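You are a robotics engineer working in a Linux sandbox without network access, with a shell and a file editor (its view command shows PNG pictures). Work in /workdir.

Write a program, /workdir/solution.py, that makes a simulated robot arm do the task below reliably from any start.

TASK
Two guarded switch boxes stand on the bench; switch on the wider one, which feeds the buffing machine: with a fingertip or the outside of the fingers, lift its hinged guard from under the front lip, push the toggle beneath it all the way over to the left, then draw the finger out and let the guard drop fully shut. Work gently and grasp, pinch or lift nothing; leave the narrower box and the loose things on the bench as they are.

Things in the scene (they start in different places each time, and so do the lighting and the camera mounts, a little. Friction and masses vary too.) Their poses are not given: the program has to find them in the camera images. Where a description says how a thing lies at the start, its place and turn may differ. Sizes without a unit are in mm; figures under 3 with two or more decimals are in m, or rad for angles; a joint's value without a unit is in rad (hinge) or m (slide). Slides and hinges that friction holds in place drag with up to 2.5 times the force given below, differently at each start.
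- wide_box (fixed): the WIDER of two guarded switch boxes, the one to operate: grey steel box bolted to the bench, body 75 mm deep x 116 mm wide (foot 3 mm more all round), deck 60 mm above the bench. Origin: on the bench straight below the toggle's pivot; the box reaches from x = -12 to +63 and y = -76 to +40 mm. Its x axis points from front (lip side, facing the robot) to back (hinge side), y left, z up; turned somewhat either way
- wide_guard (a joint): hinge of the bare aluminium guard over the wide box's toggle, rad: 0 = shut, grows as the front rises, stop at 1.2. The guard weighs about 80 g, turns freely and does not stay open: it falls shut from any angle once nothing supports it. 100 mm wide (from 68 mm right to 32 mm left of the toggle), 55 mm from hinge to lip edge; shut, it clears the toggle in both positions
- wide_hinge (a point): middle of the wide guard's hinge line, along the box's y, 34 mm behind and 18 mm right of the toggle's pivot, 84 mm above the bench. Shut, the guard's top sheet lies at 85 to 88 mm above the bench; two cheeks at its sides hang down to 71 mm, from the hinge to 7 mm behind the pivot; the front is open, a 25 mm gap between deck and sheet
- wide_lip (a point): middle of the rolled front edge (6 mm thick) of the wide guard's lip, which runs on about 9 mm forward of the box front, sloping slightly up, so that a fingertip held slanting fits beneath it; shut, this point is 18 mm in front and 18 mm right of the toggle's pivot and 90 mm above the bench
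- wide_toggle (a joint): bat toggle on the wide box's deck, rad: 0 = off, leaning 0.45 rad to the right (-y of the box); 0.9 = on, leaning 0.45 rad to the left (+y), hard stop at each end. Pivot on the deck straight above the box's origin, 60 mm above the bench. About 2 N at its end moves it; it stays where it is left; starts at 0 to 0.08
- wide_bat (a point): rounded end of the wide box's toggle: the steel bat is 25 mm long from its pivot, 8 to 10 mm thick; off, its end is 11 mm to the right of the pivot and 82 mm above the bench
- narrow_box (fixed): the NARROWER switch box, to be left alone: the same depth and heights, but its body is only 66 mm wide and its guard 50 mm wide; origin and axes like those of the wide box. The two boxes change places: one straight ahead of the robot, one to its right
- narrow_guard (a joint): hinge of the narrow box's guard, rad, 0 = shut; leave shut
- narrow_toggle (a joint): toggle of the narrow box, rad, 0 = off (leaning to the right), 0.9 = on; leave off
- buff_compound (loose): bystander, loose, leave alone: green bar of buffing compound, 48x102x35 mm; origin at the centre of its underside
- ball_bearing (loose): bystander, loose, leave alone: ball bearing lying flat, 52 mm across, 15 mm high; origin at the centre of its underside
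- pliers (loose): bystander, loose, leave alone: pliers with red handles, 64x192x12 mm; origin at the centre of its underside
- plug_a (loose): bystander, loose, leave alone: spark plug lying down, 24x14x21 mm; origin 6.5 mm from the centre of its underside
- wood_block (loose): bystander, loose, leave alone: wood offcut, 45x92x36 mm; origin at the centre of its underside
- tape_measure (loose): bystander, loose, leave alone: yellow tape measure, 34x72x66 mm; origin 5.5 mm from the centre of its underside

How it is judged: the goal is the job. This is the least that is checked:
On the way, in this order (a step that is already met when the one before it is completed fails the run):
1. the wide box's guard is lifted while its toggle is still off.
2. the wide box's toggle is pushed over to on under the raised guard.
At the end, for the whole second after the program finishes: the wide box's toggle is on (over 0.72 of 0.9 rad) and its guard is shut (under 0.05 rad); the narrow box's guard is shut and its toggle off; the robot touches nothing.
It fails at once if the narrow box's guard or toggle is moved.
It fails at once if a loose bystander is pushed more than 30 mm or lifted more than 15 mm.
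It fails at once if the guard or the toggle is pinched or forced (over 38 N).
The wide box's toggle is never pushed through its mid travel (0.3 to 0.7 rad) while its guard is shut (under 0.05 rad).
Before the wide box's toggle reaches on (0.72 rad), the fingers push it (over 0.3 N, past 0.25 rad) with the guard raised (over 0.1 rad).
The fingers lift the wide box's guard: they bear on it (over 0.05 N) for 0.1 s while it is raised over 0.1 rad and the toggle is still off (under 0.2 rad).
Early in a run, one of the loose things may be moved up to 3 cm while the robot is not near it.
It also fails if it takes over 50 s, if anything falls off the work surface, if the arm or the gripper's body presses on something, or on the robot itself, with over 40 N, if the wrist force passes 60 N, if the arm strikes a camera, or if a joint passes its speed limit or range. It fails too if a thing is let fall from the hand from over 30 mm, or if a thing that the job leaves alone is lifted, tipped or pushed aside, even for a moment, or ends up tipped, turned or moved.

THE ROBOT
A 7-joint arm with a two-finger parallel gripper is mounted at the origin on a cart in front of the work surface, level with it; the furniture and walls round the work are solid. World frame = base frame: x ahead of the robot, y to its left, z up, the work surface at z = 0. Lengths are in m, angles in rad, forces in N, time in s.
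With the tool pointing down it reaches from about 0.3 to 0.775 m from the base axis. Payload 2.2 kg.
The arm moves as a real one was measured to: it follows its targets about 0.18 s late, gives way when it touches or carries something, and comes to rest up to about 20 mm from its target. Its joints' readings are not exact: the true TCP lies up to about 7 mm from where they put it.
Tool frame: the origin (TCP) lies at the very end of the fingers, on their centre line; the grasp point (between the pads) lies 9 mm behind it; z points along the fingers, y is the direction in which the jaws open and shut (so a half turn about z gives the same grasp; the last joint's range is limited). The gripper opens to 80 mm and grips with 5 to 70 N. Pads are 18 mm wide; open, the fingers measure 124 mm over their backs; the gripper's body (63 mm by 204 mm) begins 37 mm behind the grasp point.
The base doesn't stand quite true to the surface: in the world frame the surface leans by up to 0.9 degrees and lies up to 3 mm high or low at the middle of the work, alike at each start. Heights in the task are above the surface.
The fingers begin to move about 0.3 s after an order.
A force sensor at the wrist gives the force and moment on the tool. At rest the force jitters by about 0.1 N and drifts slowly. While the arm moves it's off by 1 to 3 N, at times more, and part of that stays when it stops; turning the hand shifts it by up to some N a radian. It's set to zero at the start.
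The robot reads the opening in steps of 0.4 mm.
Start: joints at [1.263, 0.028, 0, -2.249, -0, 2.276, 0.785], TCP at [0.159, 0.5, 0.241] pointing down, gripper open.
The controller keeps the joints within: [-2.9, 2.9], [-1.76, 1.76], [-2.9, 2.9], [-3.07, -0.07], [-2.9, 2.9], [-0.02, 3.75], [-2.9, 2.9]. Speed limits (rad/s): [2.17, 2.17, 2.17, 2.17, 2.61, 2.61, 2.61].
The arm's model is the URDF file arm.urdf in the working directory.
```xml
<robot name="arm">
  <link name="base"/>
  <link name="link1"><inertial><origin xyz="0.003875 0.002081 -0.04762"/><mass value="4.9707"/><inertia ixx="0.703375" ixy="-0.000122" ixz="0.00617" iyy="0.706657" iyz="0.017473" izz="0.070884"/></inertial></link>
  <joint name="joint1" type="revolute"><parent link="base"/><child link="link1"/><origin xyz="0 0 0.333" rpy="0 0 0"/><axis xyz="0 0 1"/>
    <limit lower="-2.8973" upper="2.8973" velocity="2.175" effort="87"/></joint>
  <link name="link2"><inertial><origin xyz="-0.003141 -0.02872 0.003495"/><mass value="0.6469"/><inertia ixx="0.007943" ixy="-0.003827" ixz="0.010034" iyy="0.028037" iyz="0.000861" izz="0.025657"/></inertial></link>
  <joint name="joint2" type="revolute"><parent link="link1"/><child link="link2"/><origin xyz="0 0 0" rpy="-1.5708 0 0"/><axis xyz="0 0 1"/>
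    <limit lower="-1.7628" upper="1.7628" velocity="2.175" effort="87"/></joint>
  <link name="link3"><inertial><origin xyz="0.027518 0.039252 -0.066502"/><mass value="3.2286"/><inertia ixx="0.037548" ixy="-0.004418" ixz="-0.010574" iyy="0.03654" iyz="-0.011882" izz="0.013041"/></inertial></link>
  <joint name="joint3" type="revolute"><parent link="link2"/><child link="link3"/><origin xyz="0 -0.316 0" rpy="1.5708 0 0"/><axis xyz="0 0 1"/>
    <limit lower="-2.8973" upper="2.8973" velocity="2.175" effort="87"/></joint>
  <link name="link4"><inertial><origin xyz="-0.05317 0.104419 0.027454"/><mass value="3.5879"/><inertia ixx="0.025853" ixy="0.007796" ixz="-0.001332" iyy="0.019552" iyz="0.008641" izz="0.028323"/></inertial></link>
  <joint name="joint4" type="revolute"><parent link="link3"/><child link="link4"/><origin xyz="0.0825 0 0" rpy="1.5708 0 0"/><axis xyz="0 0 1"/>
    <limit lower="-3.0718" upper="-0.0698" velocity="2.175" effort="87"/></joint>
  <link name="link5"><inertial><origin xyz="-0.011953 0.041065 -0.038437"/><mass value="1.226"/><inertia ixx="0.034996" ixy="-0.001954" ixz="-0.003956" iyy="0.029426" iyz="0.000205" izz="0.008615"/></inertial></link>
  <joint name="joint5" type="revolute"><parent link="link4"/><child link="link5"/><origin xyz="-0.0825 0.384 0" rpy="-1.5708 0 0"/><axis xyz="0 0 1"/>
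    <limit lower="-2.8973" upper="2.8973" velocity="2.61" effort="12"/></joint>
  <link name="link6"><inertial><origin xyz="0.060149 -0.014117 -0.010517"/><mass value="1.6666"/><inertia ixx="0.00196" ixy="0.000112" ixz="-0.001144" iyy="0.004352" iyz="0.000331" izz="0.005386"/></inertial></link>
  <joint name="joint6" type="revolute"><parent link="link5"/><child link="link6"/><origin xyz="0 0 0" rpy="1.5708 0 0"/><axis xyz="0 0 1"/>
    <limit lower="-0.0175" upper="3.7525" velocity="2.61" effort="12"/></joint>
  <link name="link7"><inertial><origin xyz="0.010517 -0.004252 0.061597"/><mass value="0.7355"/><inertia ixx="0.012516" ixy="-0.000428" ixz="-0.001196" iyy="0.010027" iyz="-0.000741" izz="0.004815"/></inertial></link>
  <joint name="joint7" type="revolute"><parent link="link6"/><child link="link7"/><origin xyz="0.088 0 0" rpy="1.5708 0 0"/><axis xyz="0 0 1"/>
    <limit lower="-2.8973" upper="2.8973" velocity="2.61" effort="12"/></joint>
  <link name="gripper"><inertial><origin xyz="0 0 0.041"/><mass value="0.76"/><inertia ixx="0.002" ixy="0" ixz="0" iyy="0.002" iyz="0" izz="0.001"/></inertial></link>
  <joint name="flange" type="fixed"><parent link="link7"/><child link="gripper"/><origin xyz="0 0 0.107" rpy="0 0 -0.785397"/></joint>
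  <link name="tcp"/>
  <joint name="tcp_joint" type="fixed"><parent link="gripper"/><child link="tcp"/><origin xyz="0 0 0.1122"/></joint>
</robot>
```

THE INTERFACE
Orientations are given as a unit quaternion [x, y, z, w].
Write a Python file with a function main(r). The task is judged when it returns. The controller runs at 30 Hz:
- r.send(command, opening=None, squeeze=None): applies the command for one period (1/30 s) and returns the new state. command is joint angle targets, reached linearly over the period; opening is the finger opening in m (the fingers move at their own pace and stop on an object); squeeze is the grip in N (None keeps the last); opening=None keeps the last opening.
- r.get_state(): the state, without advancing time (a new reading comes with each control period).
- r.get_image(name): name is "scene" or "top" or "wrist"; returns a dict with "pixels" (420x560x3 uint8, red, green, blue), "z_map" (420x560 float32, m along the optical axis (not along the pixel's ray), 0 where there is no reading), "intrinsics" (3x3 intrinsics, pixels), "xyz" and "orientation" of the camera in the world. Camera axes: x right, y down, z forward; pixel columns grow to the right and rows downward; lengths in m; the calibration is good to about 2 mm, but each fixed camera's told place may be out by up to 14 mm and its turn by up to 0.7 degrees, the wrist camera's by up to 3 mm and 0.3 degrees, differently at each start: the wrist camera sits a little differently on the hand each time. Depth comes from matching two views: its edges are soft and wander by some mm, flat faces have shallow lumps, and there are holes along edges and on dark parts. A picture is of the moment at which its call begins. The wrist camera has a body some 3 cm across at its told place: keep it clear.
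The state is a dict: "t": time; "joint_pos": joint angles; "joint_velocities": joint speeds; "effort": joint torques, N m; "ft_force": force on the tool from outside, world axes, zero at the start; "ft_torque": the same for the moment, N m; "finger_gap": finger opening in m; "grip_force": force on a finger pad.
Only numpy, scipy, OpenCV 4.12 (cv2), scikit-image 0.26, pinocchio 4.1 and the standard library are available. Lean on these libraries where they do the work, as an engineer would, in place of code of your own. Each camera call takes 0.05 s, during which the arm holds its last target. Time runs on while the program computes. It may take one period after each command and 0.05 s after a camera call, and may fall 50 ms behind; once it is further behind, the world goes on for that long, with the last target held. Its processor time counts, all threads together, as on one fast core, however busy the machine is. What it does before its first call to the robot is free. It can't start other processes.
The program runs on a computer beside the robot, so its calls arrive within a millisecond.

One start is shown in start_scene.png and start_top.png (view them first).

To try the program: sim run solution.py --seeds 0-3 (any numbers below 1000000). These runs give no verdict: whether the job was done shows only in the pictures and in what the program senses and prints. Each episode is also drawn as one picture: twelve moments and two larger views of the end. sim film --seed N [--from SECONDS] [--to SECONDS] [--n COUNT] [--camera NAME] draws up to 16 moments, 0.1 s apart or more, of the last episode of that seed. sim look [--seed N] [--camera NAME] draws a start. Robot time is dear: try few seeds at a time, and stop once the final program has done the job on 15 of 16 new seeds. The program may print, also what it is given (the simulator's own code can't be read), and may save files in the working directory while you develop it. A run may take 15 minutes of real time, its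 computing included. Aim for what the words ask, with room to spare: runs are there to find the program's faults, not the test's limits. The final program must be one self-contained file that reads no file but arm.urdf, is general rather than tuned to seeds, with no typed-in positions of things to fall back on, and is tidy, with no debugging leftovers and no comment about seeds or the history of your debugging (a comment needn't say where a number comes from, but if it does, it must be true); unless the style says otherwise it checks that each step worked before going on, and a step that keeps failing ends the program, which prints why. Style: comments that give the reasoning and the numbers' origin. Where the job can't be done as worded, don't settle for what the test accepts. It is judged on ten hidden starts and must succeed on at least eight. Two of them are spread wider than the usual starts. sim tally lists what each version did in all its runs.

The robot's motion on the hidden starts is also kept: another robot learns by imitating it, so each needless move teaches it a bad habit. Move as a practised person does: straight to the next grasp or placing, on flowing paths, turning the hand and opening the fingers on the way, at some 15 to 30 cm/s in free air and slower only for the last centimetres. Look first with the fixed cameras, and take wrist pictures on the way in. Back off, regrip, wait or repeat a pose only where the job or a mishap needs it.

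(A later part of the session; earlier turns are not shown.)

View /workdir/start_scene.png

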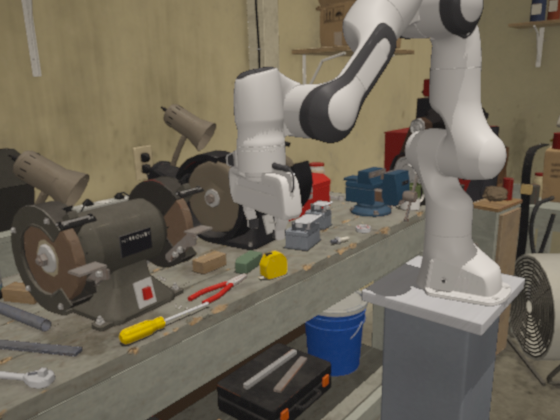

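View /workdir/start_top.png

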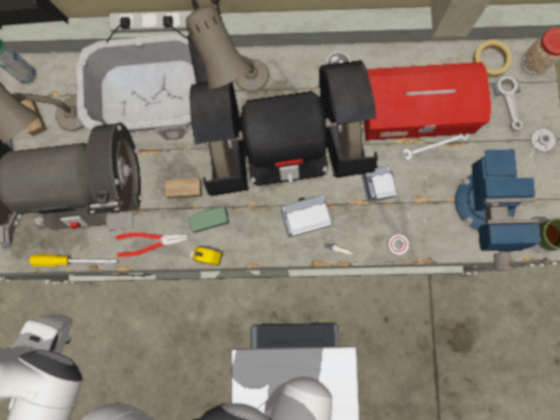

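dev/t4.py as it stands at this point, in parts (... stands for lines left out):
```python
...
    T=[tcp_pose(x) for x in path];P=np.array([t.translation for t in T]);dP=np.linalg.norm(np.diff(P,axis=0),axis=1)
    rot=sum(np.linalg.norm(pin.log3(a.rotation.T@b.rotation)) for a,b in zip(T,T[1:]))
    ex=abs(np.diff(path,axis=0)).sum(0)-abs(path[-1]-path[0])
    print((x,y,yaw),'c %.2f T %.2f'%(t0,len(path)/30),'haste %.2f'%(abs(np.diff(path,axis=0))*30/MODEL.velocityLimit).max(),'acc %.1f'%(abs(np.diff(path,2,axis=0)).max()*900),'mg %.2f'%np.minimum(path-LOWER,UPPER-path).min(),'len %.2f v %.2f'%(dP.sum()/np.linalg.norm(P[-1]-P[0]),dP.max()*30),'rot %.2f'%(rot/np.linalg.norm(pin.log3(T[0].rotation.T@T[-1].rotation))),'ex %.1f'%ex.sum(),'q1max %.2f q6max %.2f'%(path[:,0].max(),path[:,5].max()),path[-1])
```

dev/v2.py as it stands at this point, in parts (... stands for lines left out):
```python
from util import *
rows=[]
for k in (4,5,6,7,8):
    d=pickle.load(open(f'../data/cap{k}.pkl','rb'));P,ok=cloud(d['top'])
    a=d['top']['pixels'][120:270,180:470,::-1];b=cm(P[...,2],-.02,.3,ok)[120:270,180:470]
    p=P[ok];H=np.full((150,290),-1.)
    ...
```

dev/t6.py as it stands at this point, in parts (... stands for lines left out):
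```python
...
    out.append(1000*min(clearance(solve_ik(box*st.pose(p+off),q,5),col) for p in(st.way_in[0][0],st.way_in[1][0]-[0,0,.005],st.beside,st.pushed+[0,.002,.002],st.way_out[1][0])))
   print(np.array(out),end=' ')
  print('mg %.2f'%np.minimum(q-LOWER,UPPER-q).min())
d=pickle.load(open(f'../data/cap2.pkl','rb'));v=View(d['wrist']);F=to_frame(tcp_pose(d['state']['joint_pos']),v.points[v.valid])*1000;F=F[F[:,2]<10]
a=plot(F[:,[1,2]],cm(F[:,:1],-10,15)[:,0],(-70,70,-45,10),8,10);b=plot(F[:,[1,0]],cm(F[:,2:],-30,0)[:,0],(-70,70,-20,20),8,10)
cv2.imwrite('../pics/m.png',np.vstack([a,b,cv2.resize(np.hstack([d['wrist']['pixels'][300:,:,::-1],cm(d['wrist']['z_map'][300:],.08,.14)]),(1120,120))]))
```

```bash
cd /workdir; cp solution.py dev/v1_solution.py; cat > solution.py <<'E'
"""Switch on the wider of two guarded switch boxes.

The fingertips, held slanting, scoop the guard up by its lip and slide in to the right of the toggle. With
the guard riding on their upper side they push the toggle left to its stop, then draw out so that the guard
slides down them and shuts. The top camera finds the box; wrist pictures on the way in place it exactly.

Lengths are in m. The box frame is the task's: origin on the bench below the toggle, x to the back, y left.
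"""
import os

import cv2
import numpy as np
import pinocchio as pin
from scipy.interpolate import CubicSpline
from scipy.ndimage import gaussian_filter1d, maximum_filter1d
from scipy.optimize import least_squares
from scipy.spatial.distance import cdist
from scipy.spatial.transform import Rotation

cv2.setNumThreads(1)  # the time of all threads counts against the control period

PERIOD = 1 / 30
TRIES = 3

# ---- The wide box, from the task's description (box frame)
GUARD_WIDTH, GUARD_DEPTH = 0.100, 0.055
GUARD_MID_X, GUARD_MID_Y = 0.0065, -0.018
GUARD_HEIGHT = 0.089          # between the sheet's top (88 mm) and the middle of the lip (90 mm)
SHEET_TOP = 0.088
HINGE_X, HINGE_Z = 0.034, 0.084
BAT_LEAN = 0.45
BALL_RADIUS, BALL_ARM = 0.005, 0.020  # the bat is 25 mm long and 10 mm thick at its rounded end
BAT_OFF_Y = -BALL_ARM * np.sin(BAT_LEAN) - BALL_RADIUS  # the ball's right side, off...
BAT_ON_Y = BALL_ARM * np.sin(BAT_LEAN) - BALL_RADIUS    # ...and on

# ---- The fingers (tool frame; y points to the right when the hand faces the box)
TIP_THICKNESS = 0.014         # of one fingertip along y, measured in wrist pictures
PAD_HALF_WIDTH = 0.009        # the pads are 18 mm wide...
PAD_LENGTH = 0.018            # ...and as long, their middle lying 9 mm behind the TCP
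FULL_OPENING = 0.08
# Ways to use them, as (opening, y of the face that pushes). The open ways move the gripper's body 40 mm to
# the right or 54 mm to the left; the idle finger then passes outside the box.
SHUT = (0.0, -TIP_THICKNESS)
LEFT_FINGER = (FULL_OPENING, -FULL_OPENING / 2 - TIP_THICKNESS)
RIGHT_FINGER = (FULL_OPENING, FULL_OPENING / 2)

# ---- The arm's own controller, rounded from a fit to logged targets, angles and torques: a joint spring and
# a Cartesian spring at the flange, each with a damper, working against dry friction in the joints.
JOINT_STIFFNESS = np.array([40, 30, 50, 25, 35, 25, 10.0])
JOINT_DAMPING = np.array([4, 6, 5, 5, 3, 2, 1.0])
FLANGE_STIFFNESS = np.repeat([400.0, 15.0], 3)
FLANGE_DAMPING = np.repeat([37.0, 2.0], 3)
JOINT_FRICTION = np.array([0.75, 1.15, 0.66, 1.0, 0.8, 0.55, 0.5])
ROTOR_INERTIA = 0.1
LEAD = 3 * PERIOD             # a target is reached over one period and acts two periods later

# With the elbow straight up, joint 6 runs out of range before the fingers slant enough at a near box.
# Leaning the elbow to the left and rolling the forearm over leaves room; the search starts from this posture.
ROLLED_POSTURE = np.array([1.2, 0.9, -1.0, -2.5, 2.3, 2.5, -0.9])

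# ---- Speeds (m/s), times (s) and forces (N)
FREE_SPEED, NEAR_SPEED, CONTACT_SPEED, PUSH_SPEED = 0.28, 0.12, 0.055, 0.03
ACCELERATION = 0.45
BLEND_TIME = 0.5              # short enough for a correction to be complete before the fingers reach the lip
SNAG_FORCE = 14.0             # the guard weighs only 0.8 N, but the sensor errs by some N after the swing
TOGGLE_FORCE = 2.5            # the slackest toggle: 2 N at its end, felt at the ball's centre
STOP_FORCE = 11.0             # well above the stiffest toggle's 6.3 N
JAM_FORCE = 20.0              # about half of what counts as forcing it


class Failure(Exception):
    """A step did not work."""


# ------------------------------------------------------------------------------------------------ kinematics

MODEL = pin.buildModelFromUrdf(os.path.join(os.path.dirname(os.path.abspath(__file__)), "arm.urdf"))
DATA = MODEL.createData()
TCP, FLANGE = MODEL.getFrameId("tcp"), MODEL.getFrameId("gripper")
LOWER, UPPER = MODEL.lowerPositionLimit, MODEL.upperPositionLimit


def tcp_pose(q):
    pin.framesForwardKinematics(MODEL, DATA, q)
    return DATA.oMf[TCP].copy()


def jacobian(q, frame=TCP):
    return pin.computeFrameJacobian(MODEL, DATA, q, frame, pin.LOCAL_WORLD_ALIGNED)


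def pose_error(goal, q):
    pose = tcp_pose(q)
    return np.r_[goal.translation - pose.translation, pin.log3(goal.rotation @ pose.rotation.T)]


def solve_ik(goal, q, steps=3, centring=0.0):
    """Newton steps from q; `centring` spends the spare freedom on keeping away from the joint limits."""
    for _ in range(steps):
        jac = jacobian(q)
        away = centring * (np.maximum(q - LOWER, 0.05) ** -2 - np.maximum(UPPER - q, 0.05) ** -2)
        step = away + jac.T @ np.linalg.solve(jac @ jac.T + 1e-6 * np.eye(6), pose_error(goal, q) - jac @ away)
        q = q + step * 0.2 / max(np.abs(step).max(), 0.2)
    return q


def to_frame(pose, points):
    """World points in the frame `pose`."""
    return (points - pose.translation) @ pose.rotation


def about_z(angle):
    return pin.rpy.rpyToMatrix(0.0, 0.0, float(angle))


def smoothstep(u):
    u = np.clip(u, 0, 1)
    return u * u * (3 - 2 * u)


# ------------------------------------------------------------------------------------------------ perception

def camera_pose(image):
    return pin.SE3(Rotation.from_quat(image["orientation"]).as_matrix(), np.array(image["xyz"], float))


class View:
    """Every `stride`th pixel of a depth picture as a world point, the camera being `shift` off its told place."""

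    def __init__(self, image, stride=1, shift=0.0):
        depth = cv2.medianBlur(image["z_map"], 3)[::stride, ::stride]  # drops single stray readings
        k, camera = np.asarray(image["intrinsics"]), camera_pose(image)
        v, u = np.indices(depth.shape) * stride
        rays = np.dstack([(u - k[0, 2]) / k[0, 0], (v - k[1, 2]) / k[1, 1], np.ones(depth.shape)])
        self.rays = rays @ camera.rotation.T
        self.eye = camera.translation + shift
        self.points = self.eye + self.rays * depth[..., None]
        self.valid = depth > 0


def bench_frame(view, region):
    """A frame lying in the bench, with the world's heading: a plane fitted in ever narrower bands."""
    points = view.points[region & view.valid & (np.abs(view.points[..., 2]) < 0.04)]
    if len(points) < 200:
        raise Failure("too little of the bench is in view")
    points = points[::len(points) // 3000 + 1]
    design = np.c_[points[:, :2], np.ones(len(points))]
    plane = np.array([0, 0, np.median(points[:, 2])])
    for band in (0.015, 0.008, 0.004):
        near = np.abs(points[:, 2] - design @ plane) < band
        plane = np.linalg.lstsq(design[near], points[near, 2], rcond=None)[0]
    return pin.SE3(pin.exp3(np.array([plane[1], -plane[0], 0.0])), np.array([0, 0, plane[2]]))


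def guard_patches(view, bench, region, kernel):
    """Patches at guard height, as (outline in the bench frame, which of its points are the patch's own edge).

    Soft depth edges smear points along their rays, so the outline is where the rays cut the guard's plane.
    Outline made by the picture's border or by something taller is not the patch's own.
    """
    height = to_frame(bench, view.points)[..., 2]
    eye, rays = to_frame(bench, view.eye), view.rays @ bench.rotation
    square = np.ones((kernel, kernel), np.uint8)
    mask = (region & view.valid & (np.abs(height - GUARD_HEIGHT) < 0.012)).astype(np.uint8)
    mask = cv2.morphologyEx(mask, cv2.MORPH_CLOSE, np.ones((3, 3), np.uint8))  # fills holes in the depth
    mask = cv2.morphologyEx(mask, cv2.MORPH_OPEN, square)  # drops the flanks of taller things
    hidden = (view.valid & (height > GUARD_HEIGHT + 0.02)).astype(np.uint8)
    hidden[[0, -1]] = hidden[:, [0, -1]] = 1
    hidden = cv2.dilate(hidden, square) > 0
    patches = []
    for contour in cv2.findContours(mask, cv2.RETR_EXTERNAL, cv2.CHAIN_APPROX_NONE)[0]:
        u, v = contour[:, 0].T
        outline = eye[:2] + rays[v, u, :2] * ((GUARD_HEIGHT - eye[2]) / rays[v, u, 2])[:, None]
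        patches.append((outline.astype(np.float32), ~hidden[v, u]))
    return patches


def fit_guard(outline, own, turn, tolerance, depth=np.inf):
    """The box frame (in the bench frame) that lays the guard's edges on an outline turned by about `turn`.

    Only the outline up to `depth` behind the lip's edge is used.
    """
    edge = outline[own]

    def local(p):
        return ((edge - p[:2]) @ about_z(p[2])[:2, :2]).T

    def misses(p):
        x, y = local(p)
        return np.maximum(np.abs(x) - GUARD_DEPTH / 2, np.abs(y) - GUARD_WIDTH / 2)

    p = np.r_[cv2.minAreaRect(outline)[0], turn]  # the guard's middle and its turn
    for scale in (4 * tolerance, tolerance):
        used = local(p)[0] < depth - GUARD_DEPTH / 2
        if used.sum() < 20:
            raise Failure("too little of the guard is in view")
        p = least_squares(lambda trial: misses(trial)[used], p, loss="cauchy", f_scale=scale,
                          x_scale=[0.01, 0.01, 0.2], ftol=1e-4, max_nfev=15).x
    fitting = used & (np.abs(misses(p)) < 2 * tolerance)
    x, y = local(p)[:, fitting]
    # Most of the lip fixes depth and turn; a good piece of one side fixes the place along it.
    if fitting.sum() < 0.5 * used.sum() or np.ptp(y) < 0.6 * GUARD_WIDTH or np.ptp(x) < 0.015:
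        raise Failure("the outline in view does not match the wide guard")
    rotation = about_z(p[2])
    return pin.SE3(rotation, np.r_[p[:2], 0] - rotation @ [GUARD_MID_X, GUARD_MID_Y, 0])


def survey(image):
    """The wide box's rough frame, and all that stands round it as (x, y, height) columns.

    The top camera's told pose is less sure than the bench's height, so the bench is taken to lie at z = 0.
    """
    view = View(image)
    reach = np.linalg.norm(view.points[..., :2], axis=-1)
    region = (reach > 0.3) & (reach < 0.85) & (view.points[..., 0] > 0.27)  # within reach, clear of the arm
    bench = bench_frame(view, region)
    guards = []
    for outline, own in guard_patches(view, bench, region, kernel=7):
        corners = cv2.boxPoints(cv2.minAreaRect(outline))
        short, long = sorted((corners[1] - corners[0], corners[2] - corners[1]), key=np.linalg.norm)
        # Guards stand mostly free and are 55 mm deep. The narrow one is about square; the wide one, even
        # with a quarter hidden by the buffer's hood, is over 70 mm long.
        if own.mean() > 0.5 and 0.035 < np.linalg.norm(short) < 0.07 < np.linalg.norm(long) < 0.125:
            turn = np.arctan(short[1] / short[0])  # the lip faces the robot
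            guards.append((cv2.contourArea(outline), outline, own, turn))
    if not guards:
        raise Failure("the top camera shows no wide guard")
    box = fit_guard(*max(guards, key=lambda guard: guard[0])[1:], tolerance=0.003)

    columns = to_frame(bench, view.points[::2, ::2][(region & view.valid)[::2, ::2]])
    x, y, z = to_frame(box, columns).T
    itself = (np.abs(x - 0.02) < 0.06) & (np.abs(y - GUARD_MID_Y) < 0.075) & (z < 0.11)  # with its soft edges
    return box, columns[(z > 0.025) & ~itself & (np.hypot(x, y) < 0.3)]


def camera_shift(image, hand, opening):
    """How far the wrist camera sits from its told place (tool frame), from how it sees the open fingers' pads."""
    view = View(image)
    x, y, z = to_frame(hand, view.points[view.valid]).T
    out = np.abs(y) - opening / 2
    # Each window is wide across its face, to allow for the shift, and narrow along it.
    along_pad = np.abs(z + PAD_LENGTH / 2) < 0.004
    upper = along_pad & (np.abs(x - PAD_HALF_WIDTH) < 0.006) & (np.abs(out - 0.007) < 0.003)
    inner = along_pad & (np.abs(x) < 0.004) & (np.abs(out) < 0.006)
    heel = (np.abs(z + PAD_LENGTH) < 0.006) & (np.abs(x) < 0.004) & (np.abs(out - 0.004) < 0.002)
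    left, right = inner & (y < 0), inner & (y > 0)
    if min(face.sum() for face in (upper, left, right, heel)) < 20:
        raise Failure("the wrist camera does not show the fingers' pads")
    seen = [np.median(x[upper]), (np.median(y[left]) + np.median(y[right])) / 2, np.median(z[heel])]
    return np.array([PAD_HALF_WIDTH, 0, -PAD_LENGTH]) - seen


def locate(view, hand, box):
    """The box frame from a wrist view of the shut guard, given a frame that is good to some 3 cm."""
    x, y, _ = np.moveaxis(to_frame(box, view.points), -1, 0)
    tool = to_frame(hand, view.points)
    fingers = (tool[..., 2] < 0.003) & (np.abs(tool[..., 0]) < 0.016)
    bench = bench_frame(view, np.hypot(x, y) < 0.2)
    region = (np.abs(x - GUARD_MID_X) < 0.07) & (np.abs(y - GUARD_MID_Y) < 0.095) & ~fingers
    patches = guard_patches(view, bench, region, kernel=5)
    if not patches:
        raise Failure("the wrist camera shows no guard")
    outline, own = max(patches, key=lambda patch: cv2.contourArea(patch[0]))
    turn = pin.rpy.matrixToRpy(bench.actInv(box).rotation)[2]
    box = bench * fit_guard(outline, own, turn, tolerance=0.001, depth=0.036)  # short of the hinge brackets
    # Heights count from the guard itself, which is seen from closer than the bench.
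    x, y, z = to_frame(box, view.points[view.valid]).T
    sheet = (np.abs(x - 0.01) < 0.015) & (np.abs(y - GUARD_MID_Y) < 0.04) & (np.abs(z - SHEET_TOP) < 0.01)
    if sheet.sum() < 100:
        raise Failure("too little of the guard is in view")
    return box * pin.SE3(np.eye(3), np.array([0, 0, np.median(z[sheet]) - SHEET_TOP]))


def guard_angle(view, box):
    """The guard's opening, from the flat of its sheet, 20 to 42 mm from the hinge."""
    x, y, z = to_frame(box, view.points[view.valid]).T
    radius = np.hypot(HINGE_X - x, z - HINGE_Z)
    sheet = (radius > 0.02) & (radius < 0.042) & (np.abs(y - GUARD_MID_Y) < 0.04) & (x < HINGE_X) & (z > 0.08)
    if sheet.sum() < 100:
        raise Failure("the wrist camera does not show the guard")
    return np.median(np.arctan2(z - HINGE_Z, HINGE_X - x)[sheet] - np.arcsin((SHEET_TOP - HINGE_Z) / radius[sheet]))


# -------------------------------------------------------------------------------------------------- planning

class Stroke:
    """The hand's attitude and the TCP's way points for the job, in the box frame.

    The fingers point `slant` below level and `turn` to the left of straight in, the camera uppermost.
    """

    def __init__(self, fingers, slant, turn):
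        self.opening, face = fingers
        along = about_z(turn) @ [np.cos(slant), 0, -np.sin(slant)]
        upper = about_z(turn) @ [np.sin(slant), 0, np.cos(slant)]
        right = np.cross(along, upper)
        self.rotation = np.c_[upper, right, along]

        def pushing(y):
            """TCP place with the pushing face at y, 6 mm past the bat and its lower edge 7 mm past z = 76.5 mm.

            The ball (z = 78 mm) then stays on the face as it rolls, the fingers clear the deck by 7 mm, and
            the raised lip stays about 5 mm short of the gripper's body.
            """
            return np.array([0, y, 0.0765]) + 0.006 * along + 0.002 * upper - face * right

        def edge(x, z, y=BAT_OFF_Y - 0.009):
            """TCP place with the upper corner of the pushing face here; by default 9 mm right of the bat."""
            return np.array([x, y, z]) - PAD_HALF_WIDTH * upper - face * right

        self.beside = pushing(BAT_OFF_Y - 0.009)
        self.touching, self.pushed = pushing(BAT_OFF_Y), pushing(BAT_ON_Y)
        self.lookout = edge(-0.075, 0.125)  # the wrist camera sees the whole guard from here
        self.front = edge(-0.040, 0.080)
        self.under_lip = edge(-0.011, 0.073)
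        # The fingers grip the lip so well that a level thrust would wedge on it. So they go in below it,
        # rise along its arc about the hinge, and only then slide in, under a guard that is already up.
        self.way_in = [(self.front, NEAR_SPEED), (edge(-0.024, 0.072), 0.08), (self.under_lip, CONTACT_SPEED),
                       (edge(-0.010, 0.086), CONTACT_SPEED), (edge(-0.005, 0.097), CONTACT_SPEED),
                       (self.beside, CONTACT_SPEED), (self.pushed, PUSH_SPEED)]
        # Out nearly level, 5 mm off the bat: the lip slides down the fingers and is shut when they leave it.
        clear = BAT_ON_Y - 0.005
        self.way_out = [(edge(0.003, 0.082, clear), CONTACT_SPEED), (edge(-0.024, 0.078, clear), CONTACT_SPEED),
                        (edge(-0.055, 0.092, clear), NEAR_SPEED)]

    def pose(self, place):
        return pin.SE3(self.rotation, np.asarray(place, float))


def clearance(q, opening, columns):
    """Least distance from the columns to spheres that roughly cover the hand, its camera and the wrist."""
    on_hand = [(0, y, z, r) for y in np.linspace(-0.08, 0.08, 9) for z, r in ((-0.066, 0.025), (-0.1, 0.028))]
    on_hand += [(0, side * (opening + TIP_THICKNESS) / 2, -0.009, 0.012) for side in (-1, 1)]
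    on_hand += [(0.074, -0.014, -0.093, 0.02), (0, 0, -0.15, 0.055), (0, 0, -0.21, 0.06)]
    spheres = [(tcp_pose(q), np.array(on_hand)), (DATA.oMi[5], np.array([(0, 0, 0, 0.06), (0, 0.075, 0, 0.06)]))]
    centres = np.vstack([frame.translation + local[:, :3] @ frame.rotation.T for frame, local in spheres])
    radii = np.vstack([local[:, 3:] for _, local in spheres])
    above = np.maximum(centres[:, 2:] - columns[:, 2], 0)
    return (np.sqrt(cdist(centres[:, :2], columns[:, :2], "sqeuclidean") + above ** 2) - radii).min(initial=1.0)


def choose_stroke(box, columns):
    """The first stroke that leaves 12 mm of room all round, or else the roomiest; its posture; and the room.

    Shut fingers at 48 degrees, which hold the guard 0.45 rad open, come first. A flatter hand keeps further
    back from the buffer's hood, and may turn a little without its body meeting the lip.
    """
    attitudes = [(48, 0), (42, 4), (42, -4), (36, 9), (36, -9)]
    options = [(fingers, *attitude) for group in (attitudes[:3], attitudes[3:])
               for fingers in (SHUT, LEFT_FINGER, RIGHT_FINGER) for attitude in group]
    best = None
    for fingers, slant, turn in options:
        stroke = Stroke(fingers, np.radians(slant), np.radians(turn))
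        front = box * stroke.pose(stroke.front)
        q = solve_ik(front, solve_ik(front, ROLLED_POSTURE, steps=60, centring=0.02))
        if np.linalg.norm(pose_error(front, q)) > 1e-3 or np.minimum(q - LOWER, UPPER - q).min() < 0.08:
            continue
        room = min(clearance(solve_ik(box * stroke.pose(place), q), stroke.opening, columns)
                   for place, _ in stroke.way_in + stroke.way_out)
        if best is None or room > best[2]:
            best = stroke, q, room
        if room > 0.012:
            break
    if best is None:
        raise Failure("the wide box is out of reach")
    return best


def timed_path(start, legs):
    """Places one period apart, from rest to rest, along (point, speed) legs with their corners rounded."""
    corners = np.array([start] + [point for point, _ in legs])
    marks = np.r_[0, np.cumsum(np.linalg.norm(np.diff(corners, axis=0), axis=1))]
    s = np.linspace(0, marks[-1], 1000)
    limit = np.array([speed for _, speed in legs])[np.searchsorted(marks[1:-1], s)]
    limit[[0, -1]] = 0
    # The fastest profile that can reach each limit from either side at the allowed acceleration.
    gain = 2 * ACCELERATION * s
    speed = np.sqrt(np.minimum(np.minimum.accumulate(limit ** 2 - gain) + gain,
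                               np.minimum.accumulate((limit ** 2 + gain)[::-1])[::-1] - gain).clip(0))
    t = np.r_[0, np.cumsum(2 * np.diff(s) / (speed[1:] + speed[:-1]))]
    s = np.interp(np.arange(-2 * PERIOD, t[-1] + 3 * PERIOD, PERIOD), t, s)
    places = np.array([np.interp(s, marks, axis) for axis in corners.T]).T
    return gaussian_filter1d(places, 2, axis=0, mode="nearest")


def smooth_joint_path(goals, guess, progress):
    """The shortest, smoothest joint path through the goal poses (Gauss-Newton); the first row stays as it is.

    Poses count loosely in free air (progress < 1) and strictly at the box.
    """
    n = len(goals)
    run = np.diff(np.eye(n), axis=0)
    bend = np.diff(np.eye(n)[np.r_[0, :n, n - 1]], 2, axis=0)  # repeated ends: at rest before and after
    stiffness = np.kron(bend.T @ bend + 0.2 * run.T @ run, np.eye(7))
    strictness = progress ** 20
    lower, upper = LOWER + 0.22, UPPER - 0.22
    upper[5] = 2.9  # short of pi, where joints 5 and 7 line up
    q = guess.copy()
    for _ in range(20):
        hessian, gradient = stiffness.copy(), -stiffness @ q.ravel()
        for i, goal in enumerate(goals):
            jac, rows = jacobian(q[i]), slice(7 * i, 7 * i + 7)
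            weights = np.repeat([30 + 3000 * strictness[i], 0.2 + 30 * strictness[i]], 3)
            excess = q[i].clip(lower, upper) - q[i]
            hold = 0.02 * strictness[i]  # a light pull to the chosen posture
            hessian[rows, rows] += jac.T * weights @ jac + np.diag(3.0 * (excess != 0) + hold + 0.02)
            gradient[rows] += jac.T * weights @ pose_error(goal, q[i]) + 3 * excess + hold * (guess[i] - q[i])
        step = np.linalg.solve(hessian[7:, 7:], gradient[7:]).reshape(-1, 7)
        q[1:] += step * 0.4 / max(np.abs(step).max(), 0.4)
    return q


def plan_reach(q_start, q_front, box, stroke):
    """One flowing joint path, a row per period, from the start to the front of the lip and along the way in."""
    start = box.actInv(tcp_pose(q_start))
    # A Bezier curve that swings round the base, stays above the things on the bench and comes down
    # facing the box, so that the wrist camera sees it in good time.
    back = start.translation - stroke.front
    round_base = box.rotation.T @ np.cross(tcp_pose(q_start).translation, [0, 0, 1])
    round_base *= np.linalg.norm(back) / np.linalg.norm(round_base)
    handles = [start.translation, start.translation + 0.3 * round_base,
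               stroke.front + 0.22 * back + [-0.02, 0, 0.07], stroke.front + [-0.055, 0, 0.06], stroke.front]
    u = np.linspace(0, 1, 50)[1:-1, None]
    curve = sum(w * u ** i * (1 - u) ** (4 - i) * p for i, (w, p) in enumerate(zip((1, 4, 6, 4, 1), handles)))
    legs = [(p, FREE_SPEED if np.linalg.norm(p - stroke.front) > 0.04 else NEAR_SPEED) for p in curve]
    places = timed_path(start.translation, legs + stroke.way_in)

    # The hand turns on the way, and has its attitude when it arrives at the front.
    knots = np.linspace(0, len(places) - 1, len(places) // 4).round().astype(int)
    progress = smoothstep(knots / np.linalg.norm(places - stroke.front, axis=1).argmin())
    turn = pin.log3(start.rotation.T @ stroke.rotation)
    goals = [box * pin.SE3(start.rotation @ pin.exp3(turn * part), places[i]) for i, part in zip(knots, progress)]
    guess = q_start + progress[:, None] ** 0.4 * (q_front - q_start)  # an early elbow keeps the hand steady
    spline = CubicSpline(knots, smooth_joint_path(goals, guess, progress), bc_type="clamped")

    # Stretch time wherever a joint would pass 65 % of its speed limit or 6 rad/s^2.
    ticks = np.arange(len(places))
    haste = np.maximum(np.abs(spline(ticks, 1)) / PERIOD / (0.65 * MODEL.velocityLimit),
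                       np.sqrt(np.abs(spline(ticks, 2)) / PERIOD ** 2 / 6)).max(axis=1)
    clock = np.cumsum(gaussian_filter1d(maximum_filter1d(np.maximum(haste, 1), 7), 2))
    return spline(np.interp(np.arange(clock[0], clock[-1] + 1), clock, ticks))


def ball_rise(y):
    """How far the bat's ball has carried a finger up, rolling on it, when the finger has pushed it to y."""
    angle = np.arcsin((np.clip(y, BAT_OFF_Y, BAT_ON_Y) + BALL_RADIUS) / BALL_ARM)
    return BALL_ARM * (np.cos(angle) - np.cos(BAT_LEAN)) + BALL_RADIUS * (angle + BAT_LEAN)


# ---------------------------------------------------------------------------------------------------- motion

class Servo:
    """Makes the soft, late arm follow a stream of joint angles to a millimetre or two.

    The torque that the motion needs is turned into a target offset through the arm's stiffness. The feedback
    gains are low: with the arm's delay, much higher ones make the wrist ring.
    """

    def __init__(self, robot, opening):
        self.robot, self.opening = robot, opening
        self.bias = np.zeros(7)  # integrated torque: what the arm's gravity model misses
        self.restart()

    def restart(self):
        """Take the arm's present angles as the goal, at rest."""
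        self.state = self.robot.get_state()
        self.goal, self.velocity = self.q, np.zeros(7)
        self.history = [(self.state["t"], self.goal)]

    def step(self, goal, elapsed=PERIOD, push=(0, 0, 0)):
        """Aim for `goal`, due LEAD from now and `elapsed` after the last one, exerting the force `push`."""
        state = self.robot.get_state()
        velocity = (goal - self.goal) / elapsed
        acceleration = np.clip((velocity - self.velocity) / elapsed, -8, 8)
        self.goal, self.velocity = goal, velocity
        self.history = self.history[-8:] + [(state["t"] + LEAD, goal)]
        times, goals = zip(*self.history)
        before, due = np.transpose([np.interp([state["t"] - PERIOD, state["t"]], times, joint)
                                    for joint in np.transpose(goals)])
        # The error as it will be two periods on, when this target begins to act.
        error = due - state["joint_pos"] + 2 * (due - before - PERIOD * np.asarray(state["joint_velocities"]))

        jac = jacobian(goal, FLANGE)
        stiffness = np.diag(JOINT_STIFFNESS) + jac.T * FLANGE_STIFFNESS @ jac
        damping = np.diag(JOINT_DAMPING) + jac.T * FLANGE_DAMPING @ jac
        inertial = pin.rnea(MODEL, DATA, goal, velocity, acceleration) + ROTOR_INERTIA * acceleration
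        inertial -= pin.computeGeneralizedGravity(MODEL, DATA, goal)
        # Friction is met the way each joint has to go, error included; not in full, or the joints would hunt.
        friction = 0.85 * JOINT_FRICTION * np.tanh((velocity + 3 * error) / 0.02)
        self.bias = self.bias + 2 * PERIOD * stiffness @ error
        torque = damping @ velocity + inertial + friction + self.bias + jacobian(goal)[:3].T @ push
        target = goal + 0.5 * error + np.linalg.solve(stiffness, torque)
        # The squeeze only keeps the fingers firm against the toggle's push: nothing comes between them.
        self.state = self.robot.send(target.clip(LOWER + 0.02, UPPER - 0.02), opening=self.opening, squeeze=40.0)

    @property
    def q(self):
        return np.array(self.state["joint_pos"])

    @property
    def force(self):
        return np.array(self.state["ft_force"])


class Job:
    """The job's steps. All goals are set in the box frame, which wrist pictures correct on the move."""

    def __init__(self, robot):
        self.robot = robot
        self.rough_box, columns = survey(robot.get_image("top"))
        self.box = self.rough_box  # the best estimate
        self.corrections = []      # (time, twist): the steps from the rough frame to it

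        # With the mount known, each wrist picture tells the hand's pose at its very moment.
        image, state = robot.get_image("wrist"), robot.get_state()
        q = np.array(state["joint_pos"])
        self.mount = tcp_pose(q).actInv(camera_pose(image))
        self.shift = camera_shift(image, tcp_pose(q), state["finger_gap"])

        self.stroke, q_front, room = choose_stroke(self.box, columns)
        print(f"wide box at {self.box.translation[:2].round(3)}, {room * 1000:.0f} mm of room for the hand")
        self.reach = plan_reach(q, q_front, self.box, self.stroke)
        self.servo = Servo(robot, self.stroke.opening)

    def now(self):
        return self.robot.get_state()["t"]

    def steering_box(self):
        """The box frame with each correction eased in, so that the path bends and does not jump."""
        box, now = self.rough_box, self.now()
        for time, twist in self.corrections:
            box = box * pin.exp6(twist * smoothstep((now - time) / BLEND_TIME))
        return box

    def tip(self):
        """Where the TCP is, in the box frame."""
        return self.box.actInv(tcp_pose(self.servo.q).translation)

    def aim(self):
        """The pose that the servo aims for, in the box frame."""
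        return self.steering_box().actInv(tcp_pose(self.servo.goal))

    # ---- Motions. These generators yield after each period, so that a step can watch while they run.

    def play(self, rows):
        """A path's rows, read off by the clock since pictures take time too, each with the time since the last."""
        spline, tick, last = CubicSpline(np.arange(len(rows)), rows), 0.0, self.now() - PERIOD
        while tick < len(rows) - 1:
            now = self.now()
            elapsed, last = np.clip(now - last, PERIOD, 4 * PERIOD), now
            tick += elapsed / PERIOD
            yield spline(min(tick, len(rows) - 1)), elapsed

    def swing_in(self):
        """Follow the planned reach, carried along by the corrections."""
        for q, elapsed in self.play(self.reach):
            self.servo.step(solve_ik(self.steering_box() * self.rough_box.actInv(tcp_pose(q)), q), elapsed)
            yield

    def move(self, legs):
        """Follow (point, speed) legs from rest, easing the hand into the stroke's attitude."""
        start, began = self.aim(), self.now()
        askew = pin.log3(self.stroke.rotation.T @ start.rotation)
        for place, elapsed in self.play(timed_path(start.translation, legs)):
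            rotation = self.stroke.rotation @ pin.exp3(askew * (1 - smoothstep((self.now() - began) / BLEND_TIME)))
            self.servo.step(solve_ik(self.steering_box() * pin.SE3(rotation, place), self.servo.goal), elapsed)
            yield

    # ---- Looking

    def wrist_view(self):
        image = self.robot.get_image("wrist")
        hand = camera_pose(image) * self.mount.inverse()
        return View(image, 2, hand.rotation @ self.shift), hand

    def guard_in_view(self):
        """Whether the guard should be near and well inside the wrist picture (which spans +-0.7 by +-0.5)."""
        middle = self.box.act(np.array([GUARD_MID_X, GUARD_MID_Y, GUARD_HEIGHT]))
        x, y, z = (tcp_pose(self.servo.q) * self.mount).actInv(middle)
        return z < 0.3 and abs(x) < 0.5 * z and abs(y) < 0.35 * z

    def correct_box(self):
        """Take a wrist picture and steer by it from now on. Returns whether it showed the box."""
        try:
            box = locate(*self.wrist_view(), self.box)
        except Failure as failure:
            print("wrist picture not used:", failure)
            return False
        self.corrections.append((self.now(), pin.log6(self.box.actInv(box)).vector))
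        self.box = box
        return True

    def guard_opening(self):
        return guard_angle(self.wrist_view()[0], self.box)

    # ---- The steps

    def watch(self, motion, until):
        """Run a motion until a condition holds, or to its end; give up if the hand meets something."""
        for _ in motion:
            if np.linalg.norm(self.servo.force) > SNAG_FORCE:
                raise Failure("the hand met something on the way in")
            if until():
                return

    def lift_guard(self, motion):
        """Run `motion` up to the bat, placing the box on the way and seeing that the guard comes up."""
        stroke = self.stroke

        def within(distance):
            return np.linalg.norm(self.tip() - stroke.under_lip) < distance

        # Look as soon as the guard is in view, and again if need be; do not come nearer than 75 mm unsure.
        seen, next_look = False, 0.0
        while not seen:
            self.watch(motion, lambda: within(0.075) or self.guard_in_view() and self.now() >= next_look)
            last_chance, next_look = within(0.075), self.now() + 0.25
            seen = self.correct_box()
            if last_chance and not seen:
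                raise Failure("the wrist camera did not find the box")
        # A last picture from close by leaves little travel for the joints' reading errors to act on.
        self.watch(motion, lambda: within(0.055))
        self.correct_box()

        self.watch(motion, lambda: np.linalg.norm(self.tip() - stroke.beside) < 0.012)
        opening = self.guard_opening()
        print(f"guard raised to {opening:.2f} rad")
        if opening < 0.2:
            raise Failure("the guard did not come up")
        self.watch(motion, lambda: self.aim().translation[1] > stroke.touching[1] - 0.002)

    def push_toggle(self):
        """Keep going left until the toggle's stop is felt where it should be.

        The goal runs on steadily, so the soft arm builds up force gently whenever the finger is held up.
        """
        stroke, servo, left = self.stroke, self.servo, self.box.rotation[:, 1]
        start, calm, bias = self.aim(), servo.force, servo.bias
        places = []  # of the pushing face
        for tick in range(1, round(2.5 / PERIOD)):
            travel = tick * PERIOD * PUSH_SPEED
            places.append(self.tip()[1] - stroke.touching[1] + BAT_OFF_Y)
            # Rising with the ball keeps it from rubbing on the finger, which would double the force.
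            offset = [0, travel, ball_rise(places[-1] + LEAD * PUSH_SPEED / 2)]
            goal = self.steering_box() * pin.SE3(start.rotation, start.translation + offset)
            servo.step(solve_ik(goal, servo.goal), push=TOGGLE_FORCE * smoothstep(travel / 0.004) * left)
            resistance, beyond = (calm - servo.force) @ left, places[-1] - BAT_ON_Y
            stalled = len(places) > 3 and places[-1] - places[-4] < 0.0004
            stopped = stalled and resistance > STOP_FORCE and abs(beyond) < 0.0045
            if stopped or resistance > JAM_FORCE or beyond > 0.006:
                break
        servo.bias = bias  # let go of the force that was built up
        servo.restart()
        print(f"push ended with {resistance:.1f} N, {beyond * 1000:+.1f} mm from where the stop should be")
        if not stopped:
            raise Failure("the toggle's stop was not felt there")

    def draw_out(self):
        """Draw the fingers out and see that the guard is shut."""
        for _ in self.move(self.stroke.way_out):
            pass
        for _ in range(TRIES):
            opening = self.guard_opening()
            if opening < 0.04:
                return
            for _ in range(10):
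                self.servo.step(self.servo.goal)
        raise Failure(f"the guard stays {opening:.2f} rad open")

    def back_off(self):
        """After a mishap, go back to where the box can be looked at afresh."""
        self.servo.restart()
        here, stroke = self.tip(), self.stroke
        if np.linalg.norm(here - stroke.lookout) > 0.13:
            raise Failure("the way to the box is blocked")
        # Straight out first, low enough to set the guard down if it is on the fingers.
        out = np.array([min(here[0] - 0.01, stroke.front[0]), here[1], here[2]])
        if here[0] > stroke.under_lip[0]:
            out[2] = stroke.front[2]
        for _ in self.move([(out, CONTACT_SPEED), (stroke.lookout, NEAR_SPEED)]):
            pass

    def run(self):
        motion = self.swing_in()
        for _ in range(TRIES):
            try:
                self.lift_guard(motion)
                self.push_toggle()
            except Failure as failure:
                print("backing off:", failure)
                self.back_off()
                motion = self.move(self.stroke.way_in)
            else:
                return self.draw_out()
        raise Failure(f"the toggle was not switched on in {TRIES} tries")


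def main(r):
    try:
        Job(r).run()
        print("done: the toggle is at its stop and the guard is shut")
    except Failure as failure:
        print("stopped:", failure)
E
cd dev; cat > t8.py <<'E'
import os;os.environ['OMP_NUM_THREADS']='1';os.environ['OPENBLAS_NUM_THREADS']='1'
import sys,pickle,time;sys.path.insert(0,'..')
from solution import *
import solution as S
np.set_printoptions(precision=1,suppress=True,linewidth=220)
names=[0,1,2,3,27,9,14,18,4,85,52,40,77,78,48,41,31,73,66]
def allcols(d,box,boxes=True):
    v=View(d['top']);r=np.linalg.norm(v.points[...,:2],axis=-1);reg=(r>.3)&(r<.85)&(v.points[...,0]>.27);b=bench_frame(v,reg)
    c=to_frame(b,v.points[::2,::2][(reg&v.valid)[::2,::2]]);x,y,z=to_frame(box,c).T
    return c[(z>(.025 if boxes else .11))&~((abs(x-.02)<.06)&(abs(y+.018)<.075)&(z<.11))]
def ev(tag,d,box,col,full):
    q0=d['state']['joint_pos'];mount=tcp_pose(q0).actInv(camera_pose(d['wrist']))
    t0=time.time()
    try:st,q,room=choose_stroke(box,col)
    except Failure as e:print(tag,box.translation,e);return
    path=plan_reach(q0,q,box,st);t0=time.time()-t0
    T=[tcp_pose(x) for x in path];P=np.array([box.actInv(t.translation) for t in T]);dP=np.linalg.norm(np.diff(P,axis=0),axis=1)
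    mid=box.act(np.array([.0065,-.018,.089]));C=np.array([(t*mount).actInv(mid) for t in T]);iv=np.argmax((C[:,2]<.3)&(abs(C[:,0])<.5*C[:,2])&(abs(C[:,1])<.35*C[:,2]));du=np.linalg.norm(P-st.under_lip,axis=1);ia=np.linalg.norm(P-st.front,axis=1).argmin()
    rot=sum(np.linalg.norm(pin.log3(a.rotation.T@b.rotation)) for a,b in zip(T,T[1:]))
    mode={-14:'shut',-54:'LEFT',40:'RIGHT'}[round(1000*((np.array([0,BAT_OFF_Y,.0765])-st.touching)@st.rotation[:,1]))]
    print(tag,box.translation[:2]*1000,'%3.0f'%np.degrees(pin.rpy.matrixToRpy(box.rotation)[2]),mode,'%.0f %.0f'%(np.degrees(np.arcsin(-st.rotation[2,2])),np.degrees(np.arcsin(st.rotation[0,1]))),'room %.0f'%(room*1000),'transit %.0f'%(1000*min(clearance(x,st.opening,full) for x in path[:ia:2])),'c %.2f T %.2f'%(t0,len(path)/30),'haste %.2f'%(abs(np.diff(path,axis=0))*30/MODEL.velocityLimit).max(),'mg %.2f'%np.minimum(path-LOWER,UPPER-path).min(),'len %.2f v %.2f'%(dP[:ia].sum()/np.linalg.norm(P[ia]-P[0]),dP.max()*30),'rot %.2f'%(rot/np.linalg.norm(pin.log3(T[0].rotation.T@T[-1].rotation))),'look d %.0f t %.2f'%(du[iv]*1000,(du.argmin()-iv)/30),'end %.1f'%(1000*np.linalg.norm(P[-1]-st.pushed)),'rmin %.2f'%min(np.hypot(*t.translation[:2]) for t in T[10:]))
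if __name__=='__main__':
 if len(sys.argv)==1:
  SH=[]
  for k,nm in enumerate(names):
    d=pickle.load(open(f'../data/cap{k}.pkl','rb'));box,col=survey(d['top']);ev(nm,d,box,col,allcols(d,box))
    SH.append(1000*camera_shift(d['wrist'],tcp_pose(d['state']['joint_pos']),d['state']['finger_gap']))
  print(np.array(SH).T,np.mean(SH,0))
 else:
  d=pickle.load(open(f'../data/cap2.pkl','rb'));full=allcols(d,survey(d['top'])[0],False);g=np.random.default_rng(int(sys.argv[1]))
  for i in range(16):
    x,y=(g.uniform(.41,.5),g.uniform(-.12,.18)) if int(sys.argv[1])%2 else (g.uniform(.43,.62),g.uniform(-.34,-.14))
    box=pin.SE3(about_z(g.uniform(-.65,.65)),np.array([x,y,0]));p=to_frame(box,full)
    if ((abs(p[:,0]-.02)<.035)&(abs(p[:,1]+.018)<.055)).any():continue
    ev('s',d,box,full[np.hypot(p[:,0],p[:,1])<.3],full)
E
python3 t8.py > o0 & python3 t8.py 1 >o1 & python3 t8.py 2 >o2 & python3 t8.py 4 >o3; wait; cat o0 o1 o2 o3
```

```text
0 [474.3  67.9]   1 shut 48 0 room 53 transit 75 c 0.18 T 5.77 haste 0.65 mg 0.20 len 1.07 v 0.30 rot 1.10 look d 136 t 1.23 end 0.1 rmin 0.39
1 [ 522.7 -247.4]   3 shut 48 0 room 42 transit 42 c 0.21 T 6.40 haste 0.50 mg 0.19 len 1.06 v 0.30 rot 1.04 look d 125 t 1.17 end 0.0 rmin 0.40
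2 [476.  -10.6]  -2 shut 48 0 room 88 transit 116 c 0.19 T 5.97 haste 0.65 mg 0.18 len 1.07 v 0.30 rot 1.10 look d 140 t 1.27 end 0.1 rmin 0.38
3 [ 468.2 -199.8]  10 shut 48 0 room 79 transit 86 c 0.21 T 6.23 haste 0.54 mg 0.16 len 1.06 v 0.31 rot 1.07 look d 122 t 1.23 end 0.1 rmin 0.38
27 [ 598.1 -240.4]  -3 LEFT 36 9 room 8 transit 39 c 0.57 T 6.53 haste 0.52 mg 0.25 len 1.05 v 0.30 rot 1.04 look d 169 t 1.33 end 0.1 rmin 0.43
9 [ 555.  -204.2]  23 shut 48 0 room 15 transit -3 c 0.20 T 6.40 haste 0.47 mg 0.22 len 1.06 v 0.30 rot 1.03 look d 119 t 1.20 end 0.0 rmin 0.41
14 [ 573.3 -244.4]   6 shut 48 0 room 16 transit 48 c 0.14 T 6.47 haste 0.49 mg 0.22 len 1.05 v 0.30 rot 1.03 look d 133 t 1.20 end 0.0 rmin 0.42
18 [ 501.  -156.2]  -7 shut 48 0 room 24 transit 41 c 0.16 T 6.03 haste 0.65 mg 0.18 len 1.05 v 0.29 rot 1.07 look d 135 t 1.20 end 0.1 rmin 0.38
4 [441.7 148.9]  -3 shut 48 0 room 27 transit 40 c 0.13 T 5.47 haste 0.65 mg 0.20 len 1.08 v 0.30 rot 1.08 look d 144 t 1.27 end 0.1 rmin 0.38
85 [ 586.9 -247.5]  -1 shut 36 9 room 13 transit 66 c 0.44 T 6.43 haste 0.53 mg 0.24 len 1.05 v 0.30 rot 1.03 look d 130 t 1.20 end 0.0 rmin 0.42
52 [ 564.6 -206.1] -14 LEFT 36 -9 room 1 transit 25 c 0.43 T 6.47 haste 0.65 mg 0.15 len 1.13 v 0.34 rot 1.25 look d 223 t 1.53 end 0.2 rmin 0.41
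40 [ 561.1 -266.6] -32 LEFT 36 9 room 2 transit 55 c 0.48 T 6.47 haste 0.65 mg 0.20 len 1.05 v 0.30 rot 1.06 look d 187 t 1.40 end 0.1 rmin 0.40
77 [ 547.1 -171.7]  14 shut 42 4 room 12 transit 72 c 0.28 T 6.23 haste 0.54 mg 0.21 len 1.05 v 0.30 rot 1.04 look d 120 t 1.20 end 0.0 rmin 0.41
78 [469.5 -89.9] -30 shut 48 0 room 89 transit 114 c 0.22 T 6.03 haste 0.65 mg 0.16 len 1.06 v 0.30 rot 1.06 look d 164 t 1.30 end 0.1 rmin 0.37
48 [462.   49.1]  25 shut 48 0 room 73 transit 112 c 0.20 T 5.47 haste 0.65 mg 0.20 len 1.07 v 0.30 rot 1.11 look d 117 t 1.20 end 0.0 rmin 0.38
41 [ 451.6 -289.9]  -8 shut 48 0 room 30 transit 54 c 0.22 T 6.43 haste 0.56 mg 0.14 len 1.06 v 0.30 rot 1.06 look d 131 t 1.20 end 0.0 rmin 0.37
31 [ 483.  -179.1] -17 shut 48 0 room 23 transit 44 c 0.15 T 6.33 haste 0.65 mg 0.18 len 1.12 v 0.33 rot 1.34 look d 149 t 1.27 end 0.0 rmin 0.36
73 [ 487.3 -275.6]  -9 shut 48 0 room 40 transit 61 c 0.17 T 6.40 haste 0.55 mg 0.16 len 1.06 v 0.30 rot 1.05 look d 134 t 1.20 end 0.1 rmin 0.38
66 [471.8 126.6]  -3 shut 48 0 room 24 transit 43 c 0.20 T 5.57 haste 0.65 mg 0.21 len 1.07 v 0.30 rot 1.08 look d 145 t 1.27 end 0.0 rmin 0.40
[[ 2.8  2.3  3.5  0.9  1.2  1.3  2.   2.9  0.5  3.1  3.1  2.   2.   3.2 -0.9 -0.9 -0.4  0.1  1.1]
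 [-1.1  2.1 -0.2 -0.1 -1.5 -1.  -0.7 -0.3  0.  -0.1  0.3  1.9  1.4 -2.   1.9  0.4 -2.   0.6  2.6]
 [ 0.8  0.5 -0.3  1.2 -1.   0.9  1.   2.  -2.2 -1.5 -1.9 -2.6  0.6 -0.3 -1.5  2.4  0.2  0.2 -0.9]] [ 1.6  0.1 -0.1]
s [456.1 165.1] -27 shut 48 0 room 61 transit 122 c 0.15 T 5.30 haste 0.65 mg 0.21 len 1.06 v 0.29 rot 1.05 look d 167 t 1.33 end 0.0 rmin 0.41
s [495.4 -26.5]  -6 shut 48 0 room 74 transit 122 c 0.19 T 6.03 haste 0.65 mg 0.20 len 1.06 v 0.30 rot 1.08 look d 141 t 1.27 end 0.1 rmin 0.39
s [484.5   2.8]   4 shut 48 0 room 82 transit 129 c 0.20 T 5.70 haste 0.65 mg 0.22 len 1.12 v 0.33 rot 1.34 look d 138 t 1.27 end 0.1 rmin 0.38
s [412.5 106.1]   3 shut 48 0 room 104 transit 140 c 0.16 T 5.60 haste 0.65 mg 0.15 len 1.08 v 0.31 rot 1.13 look d 127 t 1.23 end 0.0 rmin 0.35
s [439.7 116.5] -15 shut 48 0 room 75 transit 134 c 0.15 T 5.53 haste 0.65 mg 0.20 len 1.07 v 0.30 rot 1.07 look d 150 t 1.27 end 0.0 rmin 0.37
s [450.8 -79.8]  -7 shut 48 0 room 108 transit 137 c 0.18 T 5.97 haste 0.65 mg 0.17 len 1.14 v 0.34 rot 1.32 look d 136 t 1.27 end 0.0 rmin 0.35
s [428.3 -41.3]  19 shut 48 0 room 122 transit 141 c 0.18 T 5.67 haste 0.65 mg 0.15 len 1.07 v 0.30 rot 1.09 look d 116 t 1.20 end 0.0 rmin 0.35
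s [435.2  25.6]  36 shut 48 0 room 77 transit 120 c 0.18 T 5.50 haste 0.61 mg 0.18 len 1.08 v 0.30 rot 1.09 look d 117 t 1.23 end 0.0 rmin 0.37
s [434.9 -71.8]  35 shut 48 0 room 83 transit 117 c 0.18 T 5.80 haste 0.59 mg 0.17 len 1.08 v 0.31 rot 1.11 look d 113 t 1.20 end 0.1 rmin 0.37
s [456.4 -85.2]   9 shut 48 0 room 95 transit 139 c 0.18 T 5.80 haste 0.65 mg 0.17 len 1.07 v 0.30 rot 1.07 look d 126 t 1.23 end 0.1 rmin 0.36
s [479.9  63.9]  31 shut 48 0 room 59 transit 92 c 0.16 T 5.43 haste 0.65 mg 0.23 len 1.07 v 0.30 rot 1.10 look d 118 t 1.20 end 0.1 rmin 0.40
s [413.6  38.6]  -3 shut 48 0 room 126 transit 139 c 0.16 T 5.83 haste 0.65 mg 0.13 len 1.08 v 0.30 rot 1.16 look d 130 t 1.23 end 0.0 rmin 0.33
s [415.6  72.4]  26 shut 48 0 room 111 transit 143 c 0.16 T 5.37 haste 0.65 mg 0.18 len 1.08 v 0.28 rot 1.13 look d 117 t 1.20 end 0.0 rmin 0.35
s [463.4 -42. ]  25 shut 48 0 room 73 transit 120 c 0.17 T 5.73 haste 0.60 mg 0.18 len 1.07 v 0.30 rot 1.07 look d 121 t 1.23 end 0.0 rmin 0.38
s [455.9  33.3]  19 shut 48 0 room 93 transit 134 c 0.15 T 5.53 haste 0.65 mg 0.20 len 1.07 v 0.30 rot 1.12 look d 123 t 1.23 end 0.0 rmin 0.37
s [ 479.7 -280.3]  23 RIGHT 48 0 room 49 transit 49 c 0.33 T 6.37 haste 0.48 mg 0.18 len 1.07 v 0.30 rot 1.10 look d 65 t 0.87 end 0.1 rmin 0.37
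s [ 447.5 -220. ]  17 shut 48 0 room 72 transit 73 c 0.19 T 6.30 haste 0.51 mg 0.17 len 1.07 v 0.30 rot 1.13 look d 115 t 1.20 end 0.1 rmin 0.37
s [ 465.7 -329. ] -17 shut 42 -4 room 15 transit 61 c 0.24 T 6.50 haste 0.62 mg 0.15 len 1.06 v 0.32 rot 1.04 look d 156 t 1.30 end 0.1 rmin 0.37
s [ 554.9 -227.5] -26 LEFT 48 0 room 19 transit 81 c 0.21 T 6.43 haste 0.65 mg 0.19 len 1.05 v 0.31 rot 1.15 look d 116 t 1.10 end 0.0 rmin 0.40
s [ 512.2 -206.1]  -6 shut 48 0 room 49 transit 109 c 0.15 T 6.20 haste 0.60 mg 0.18 len 1.05 v 0.31 rot 1.05 look d 132 t 1.20 end 0.1 rmin 0.39
s [ 504.4 -302.5] -11 shut 48 0 room 23 transit 40 c 0.16 T 6.50 haste 0.52 mg 0.17 len 1.05 v 0.31 rot 1.04 look d 142 t 1.23 end 0.1 rmin 0.39
s [ 490.4 -155.2]  -2 shut 48 0 room 68 transit 127 c 0.15 T 6.00 haste 0.65 mg 0.18 len 1.06 v 0.30 rot 1.06 look d 128 t 1.17 end 0.1 rmin 0.38
s [ 561.8 -318.6] -29 shut 48 0 room 24 transit 60 c 0.15 T 6.53 haste 0.61 mg 0.20 len 1.05 v 0.30 rot 1.10 look d 123 t 1.13 end 0.1 rmin 0.41
s [ 468.4 -163.1]  13 shut 48 0 room 86 transit 127 c 0.15 T 6.10 haste 0.57 mg 0.16 len 1.06 v 0.31 rot 1.06 look d 119 t 1.20 end 0.1 rmin 0.38
s [ 528.1 -221.3]  27 shut 48 0 room 41 transit 54 c 0.15 T 6.43 haste 0.44 mg 0.21 len 1.06 v 0.30 rot 1.03 look d 117 t 1.23 end 0.0 rmin 0.40
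s [ 513.3 -161.6]   8 shut 48 0 room 44 transit 98 c 0.15 T 6.13 haste 0.55 mg 0.19 len 1.06 v 0.30 rot 1.05 look d 128 t 1.23 end 0.1 rmin 0.39
s [ 494.4 -235.4] -21 shut 48 0 room 67 transit 129 c 0.15 T 6.30 haste 0.65 mg 0.17 len 1.06 v 0.29 rot 1.12 look d 132 t 1.23 end 0.0 rmin 0.38
s [ 445.4 -218.5]  -9 shut 48 0 room 108 transit 130 c 0.20 T 6.17 haste 0.65 mg 0.14 len 1.07 v 0.30 rot 1.05 look d 134 t 1.20 end 0.0 rmin 0.36
s [ 582.4 -305.1]  28 RIGHT 48 0 room 20 transit 19 c 0.36 T 6.57 haste 0.42 mg 0.23 len 1.06 v 0.30 rot 1.03 look d 67 t 0.87 end 0.1 rmin 0.42
s [ 463.8 -218.2]  15 shut 48 0 room 73 transit 74 c 0.21 T 6.30 haste 0.50 mg 0.17 len 1.06 v 0.30 rot 1.09 look d 116 t 1.20 end 0.1 rmin 0.37
s [ 524.6 -241.3]   0 shut 48 0 room 54 transit 74 c 0.21 T 6.37 haste 0.51 mg 0.19 len 1.06 v 0.30 rot 1.04 look d 134 t 1.23 end 0.1 rmin 0.40
s [ 612.1 -270. ] -21 LEFT 36 9 room 15 transit 39 c 0.49 T 6.60 haste 0.61 mg 0.25 len 1.04 v 0.30 rot 1.05 look d 190 t 1.43 end 0.0 rmin 0.42
s [ 540.6 -286.4]  32 RIGHT 48 0 room 34 transit 31 c 0.35 T 6.47 haste 0.46 mg 0.21 len 1.06 v 0.30 rot 1.03 look d 65 t 0.87 end 0.1 rmin 0.40
s [ 471.2 -201.5]  20 shut 48 0 room 81 transit 81 c 0.20 T 6.27 haste 0.52 mg 0.18 len 1.06 v 0.30 rot 1.08 look d 114 t 1.20 end 0.0 rmin 0.38
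s [ 466.2 -248. ] -10 shut 48 0 room 78 transit 100 c 0.20 T 6.30 haste 0.60 mg 0.15 len 1.06 v 0.30 rot 1.04 look d 138 t 1.23 end 0.0 rmin 0.37
s [ 462.4 -295.7]  34 RIGHT 48 0 room 20 transit 19 c 0.28 T 6.43 haste 0.45 mg 0.19 len 1.07 v 0.30 rot 1.12 look d 63 t 0.87 end 0.1 rmin 0.36
```

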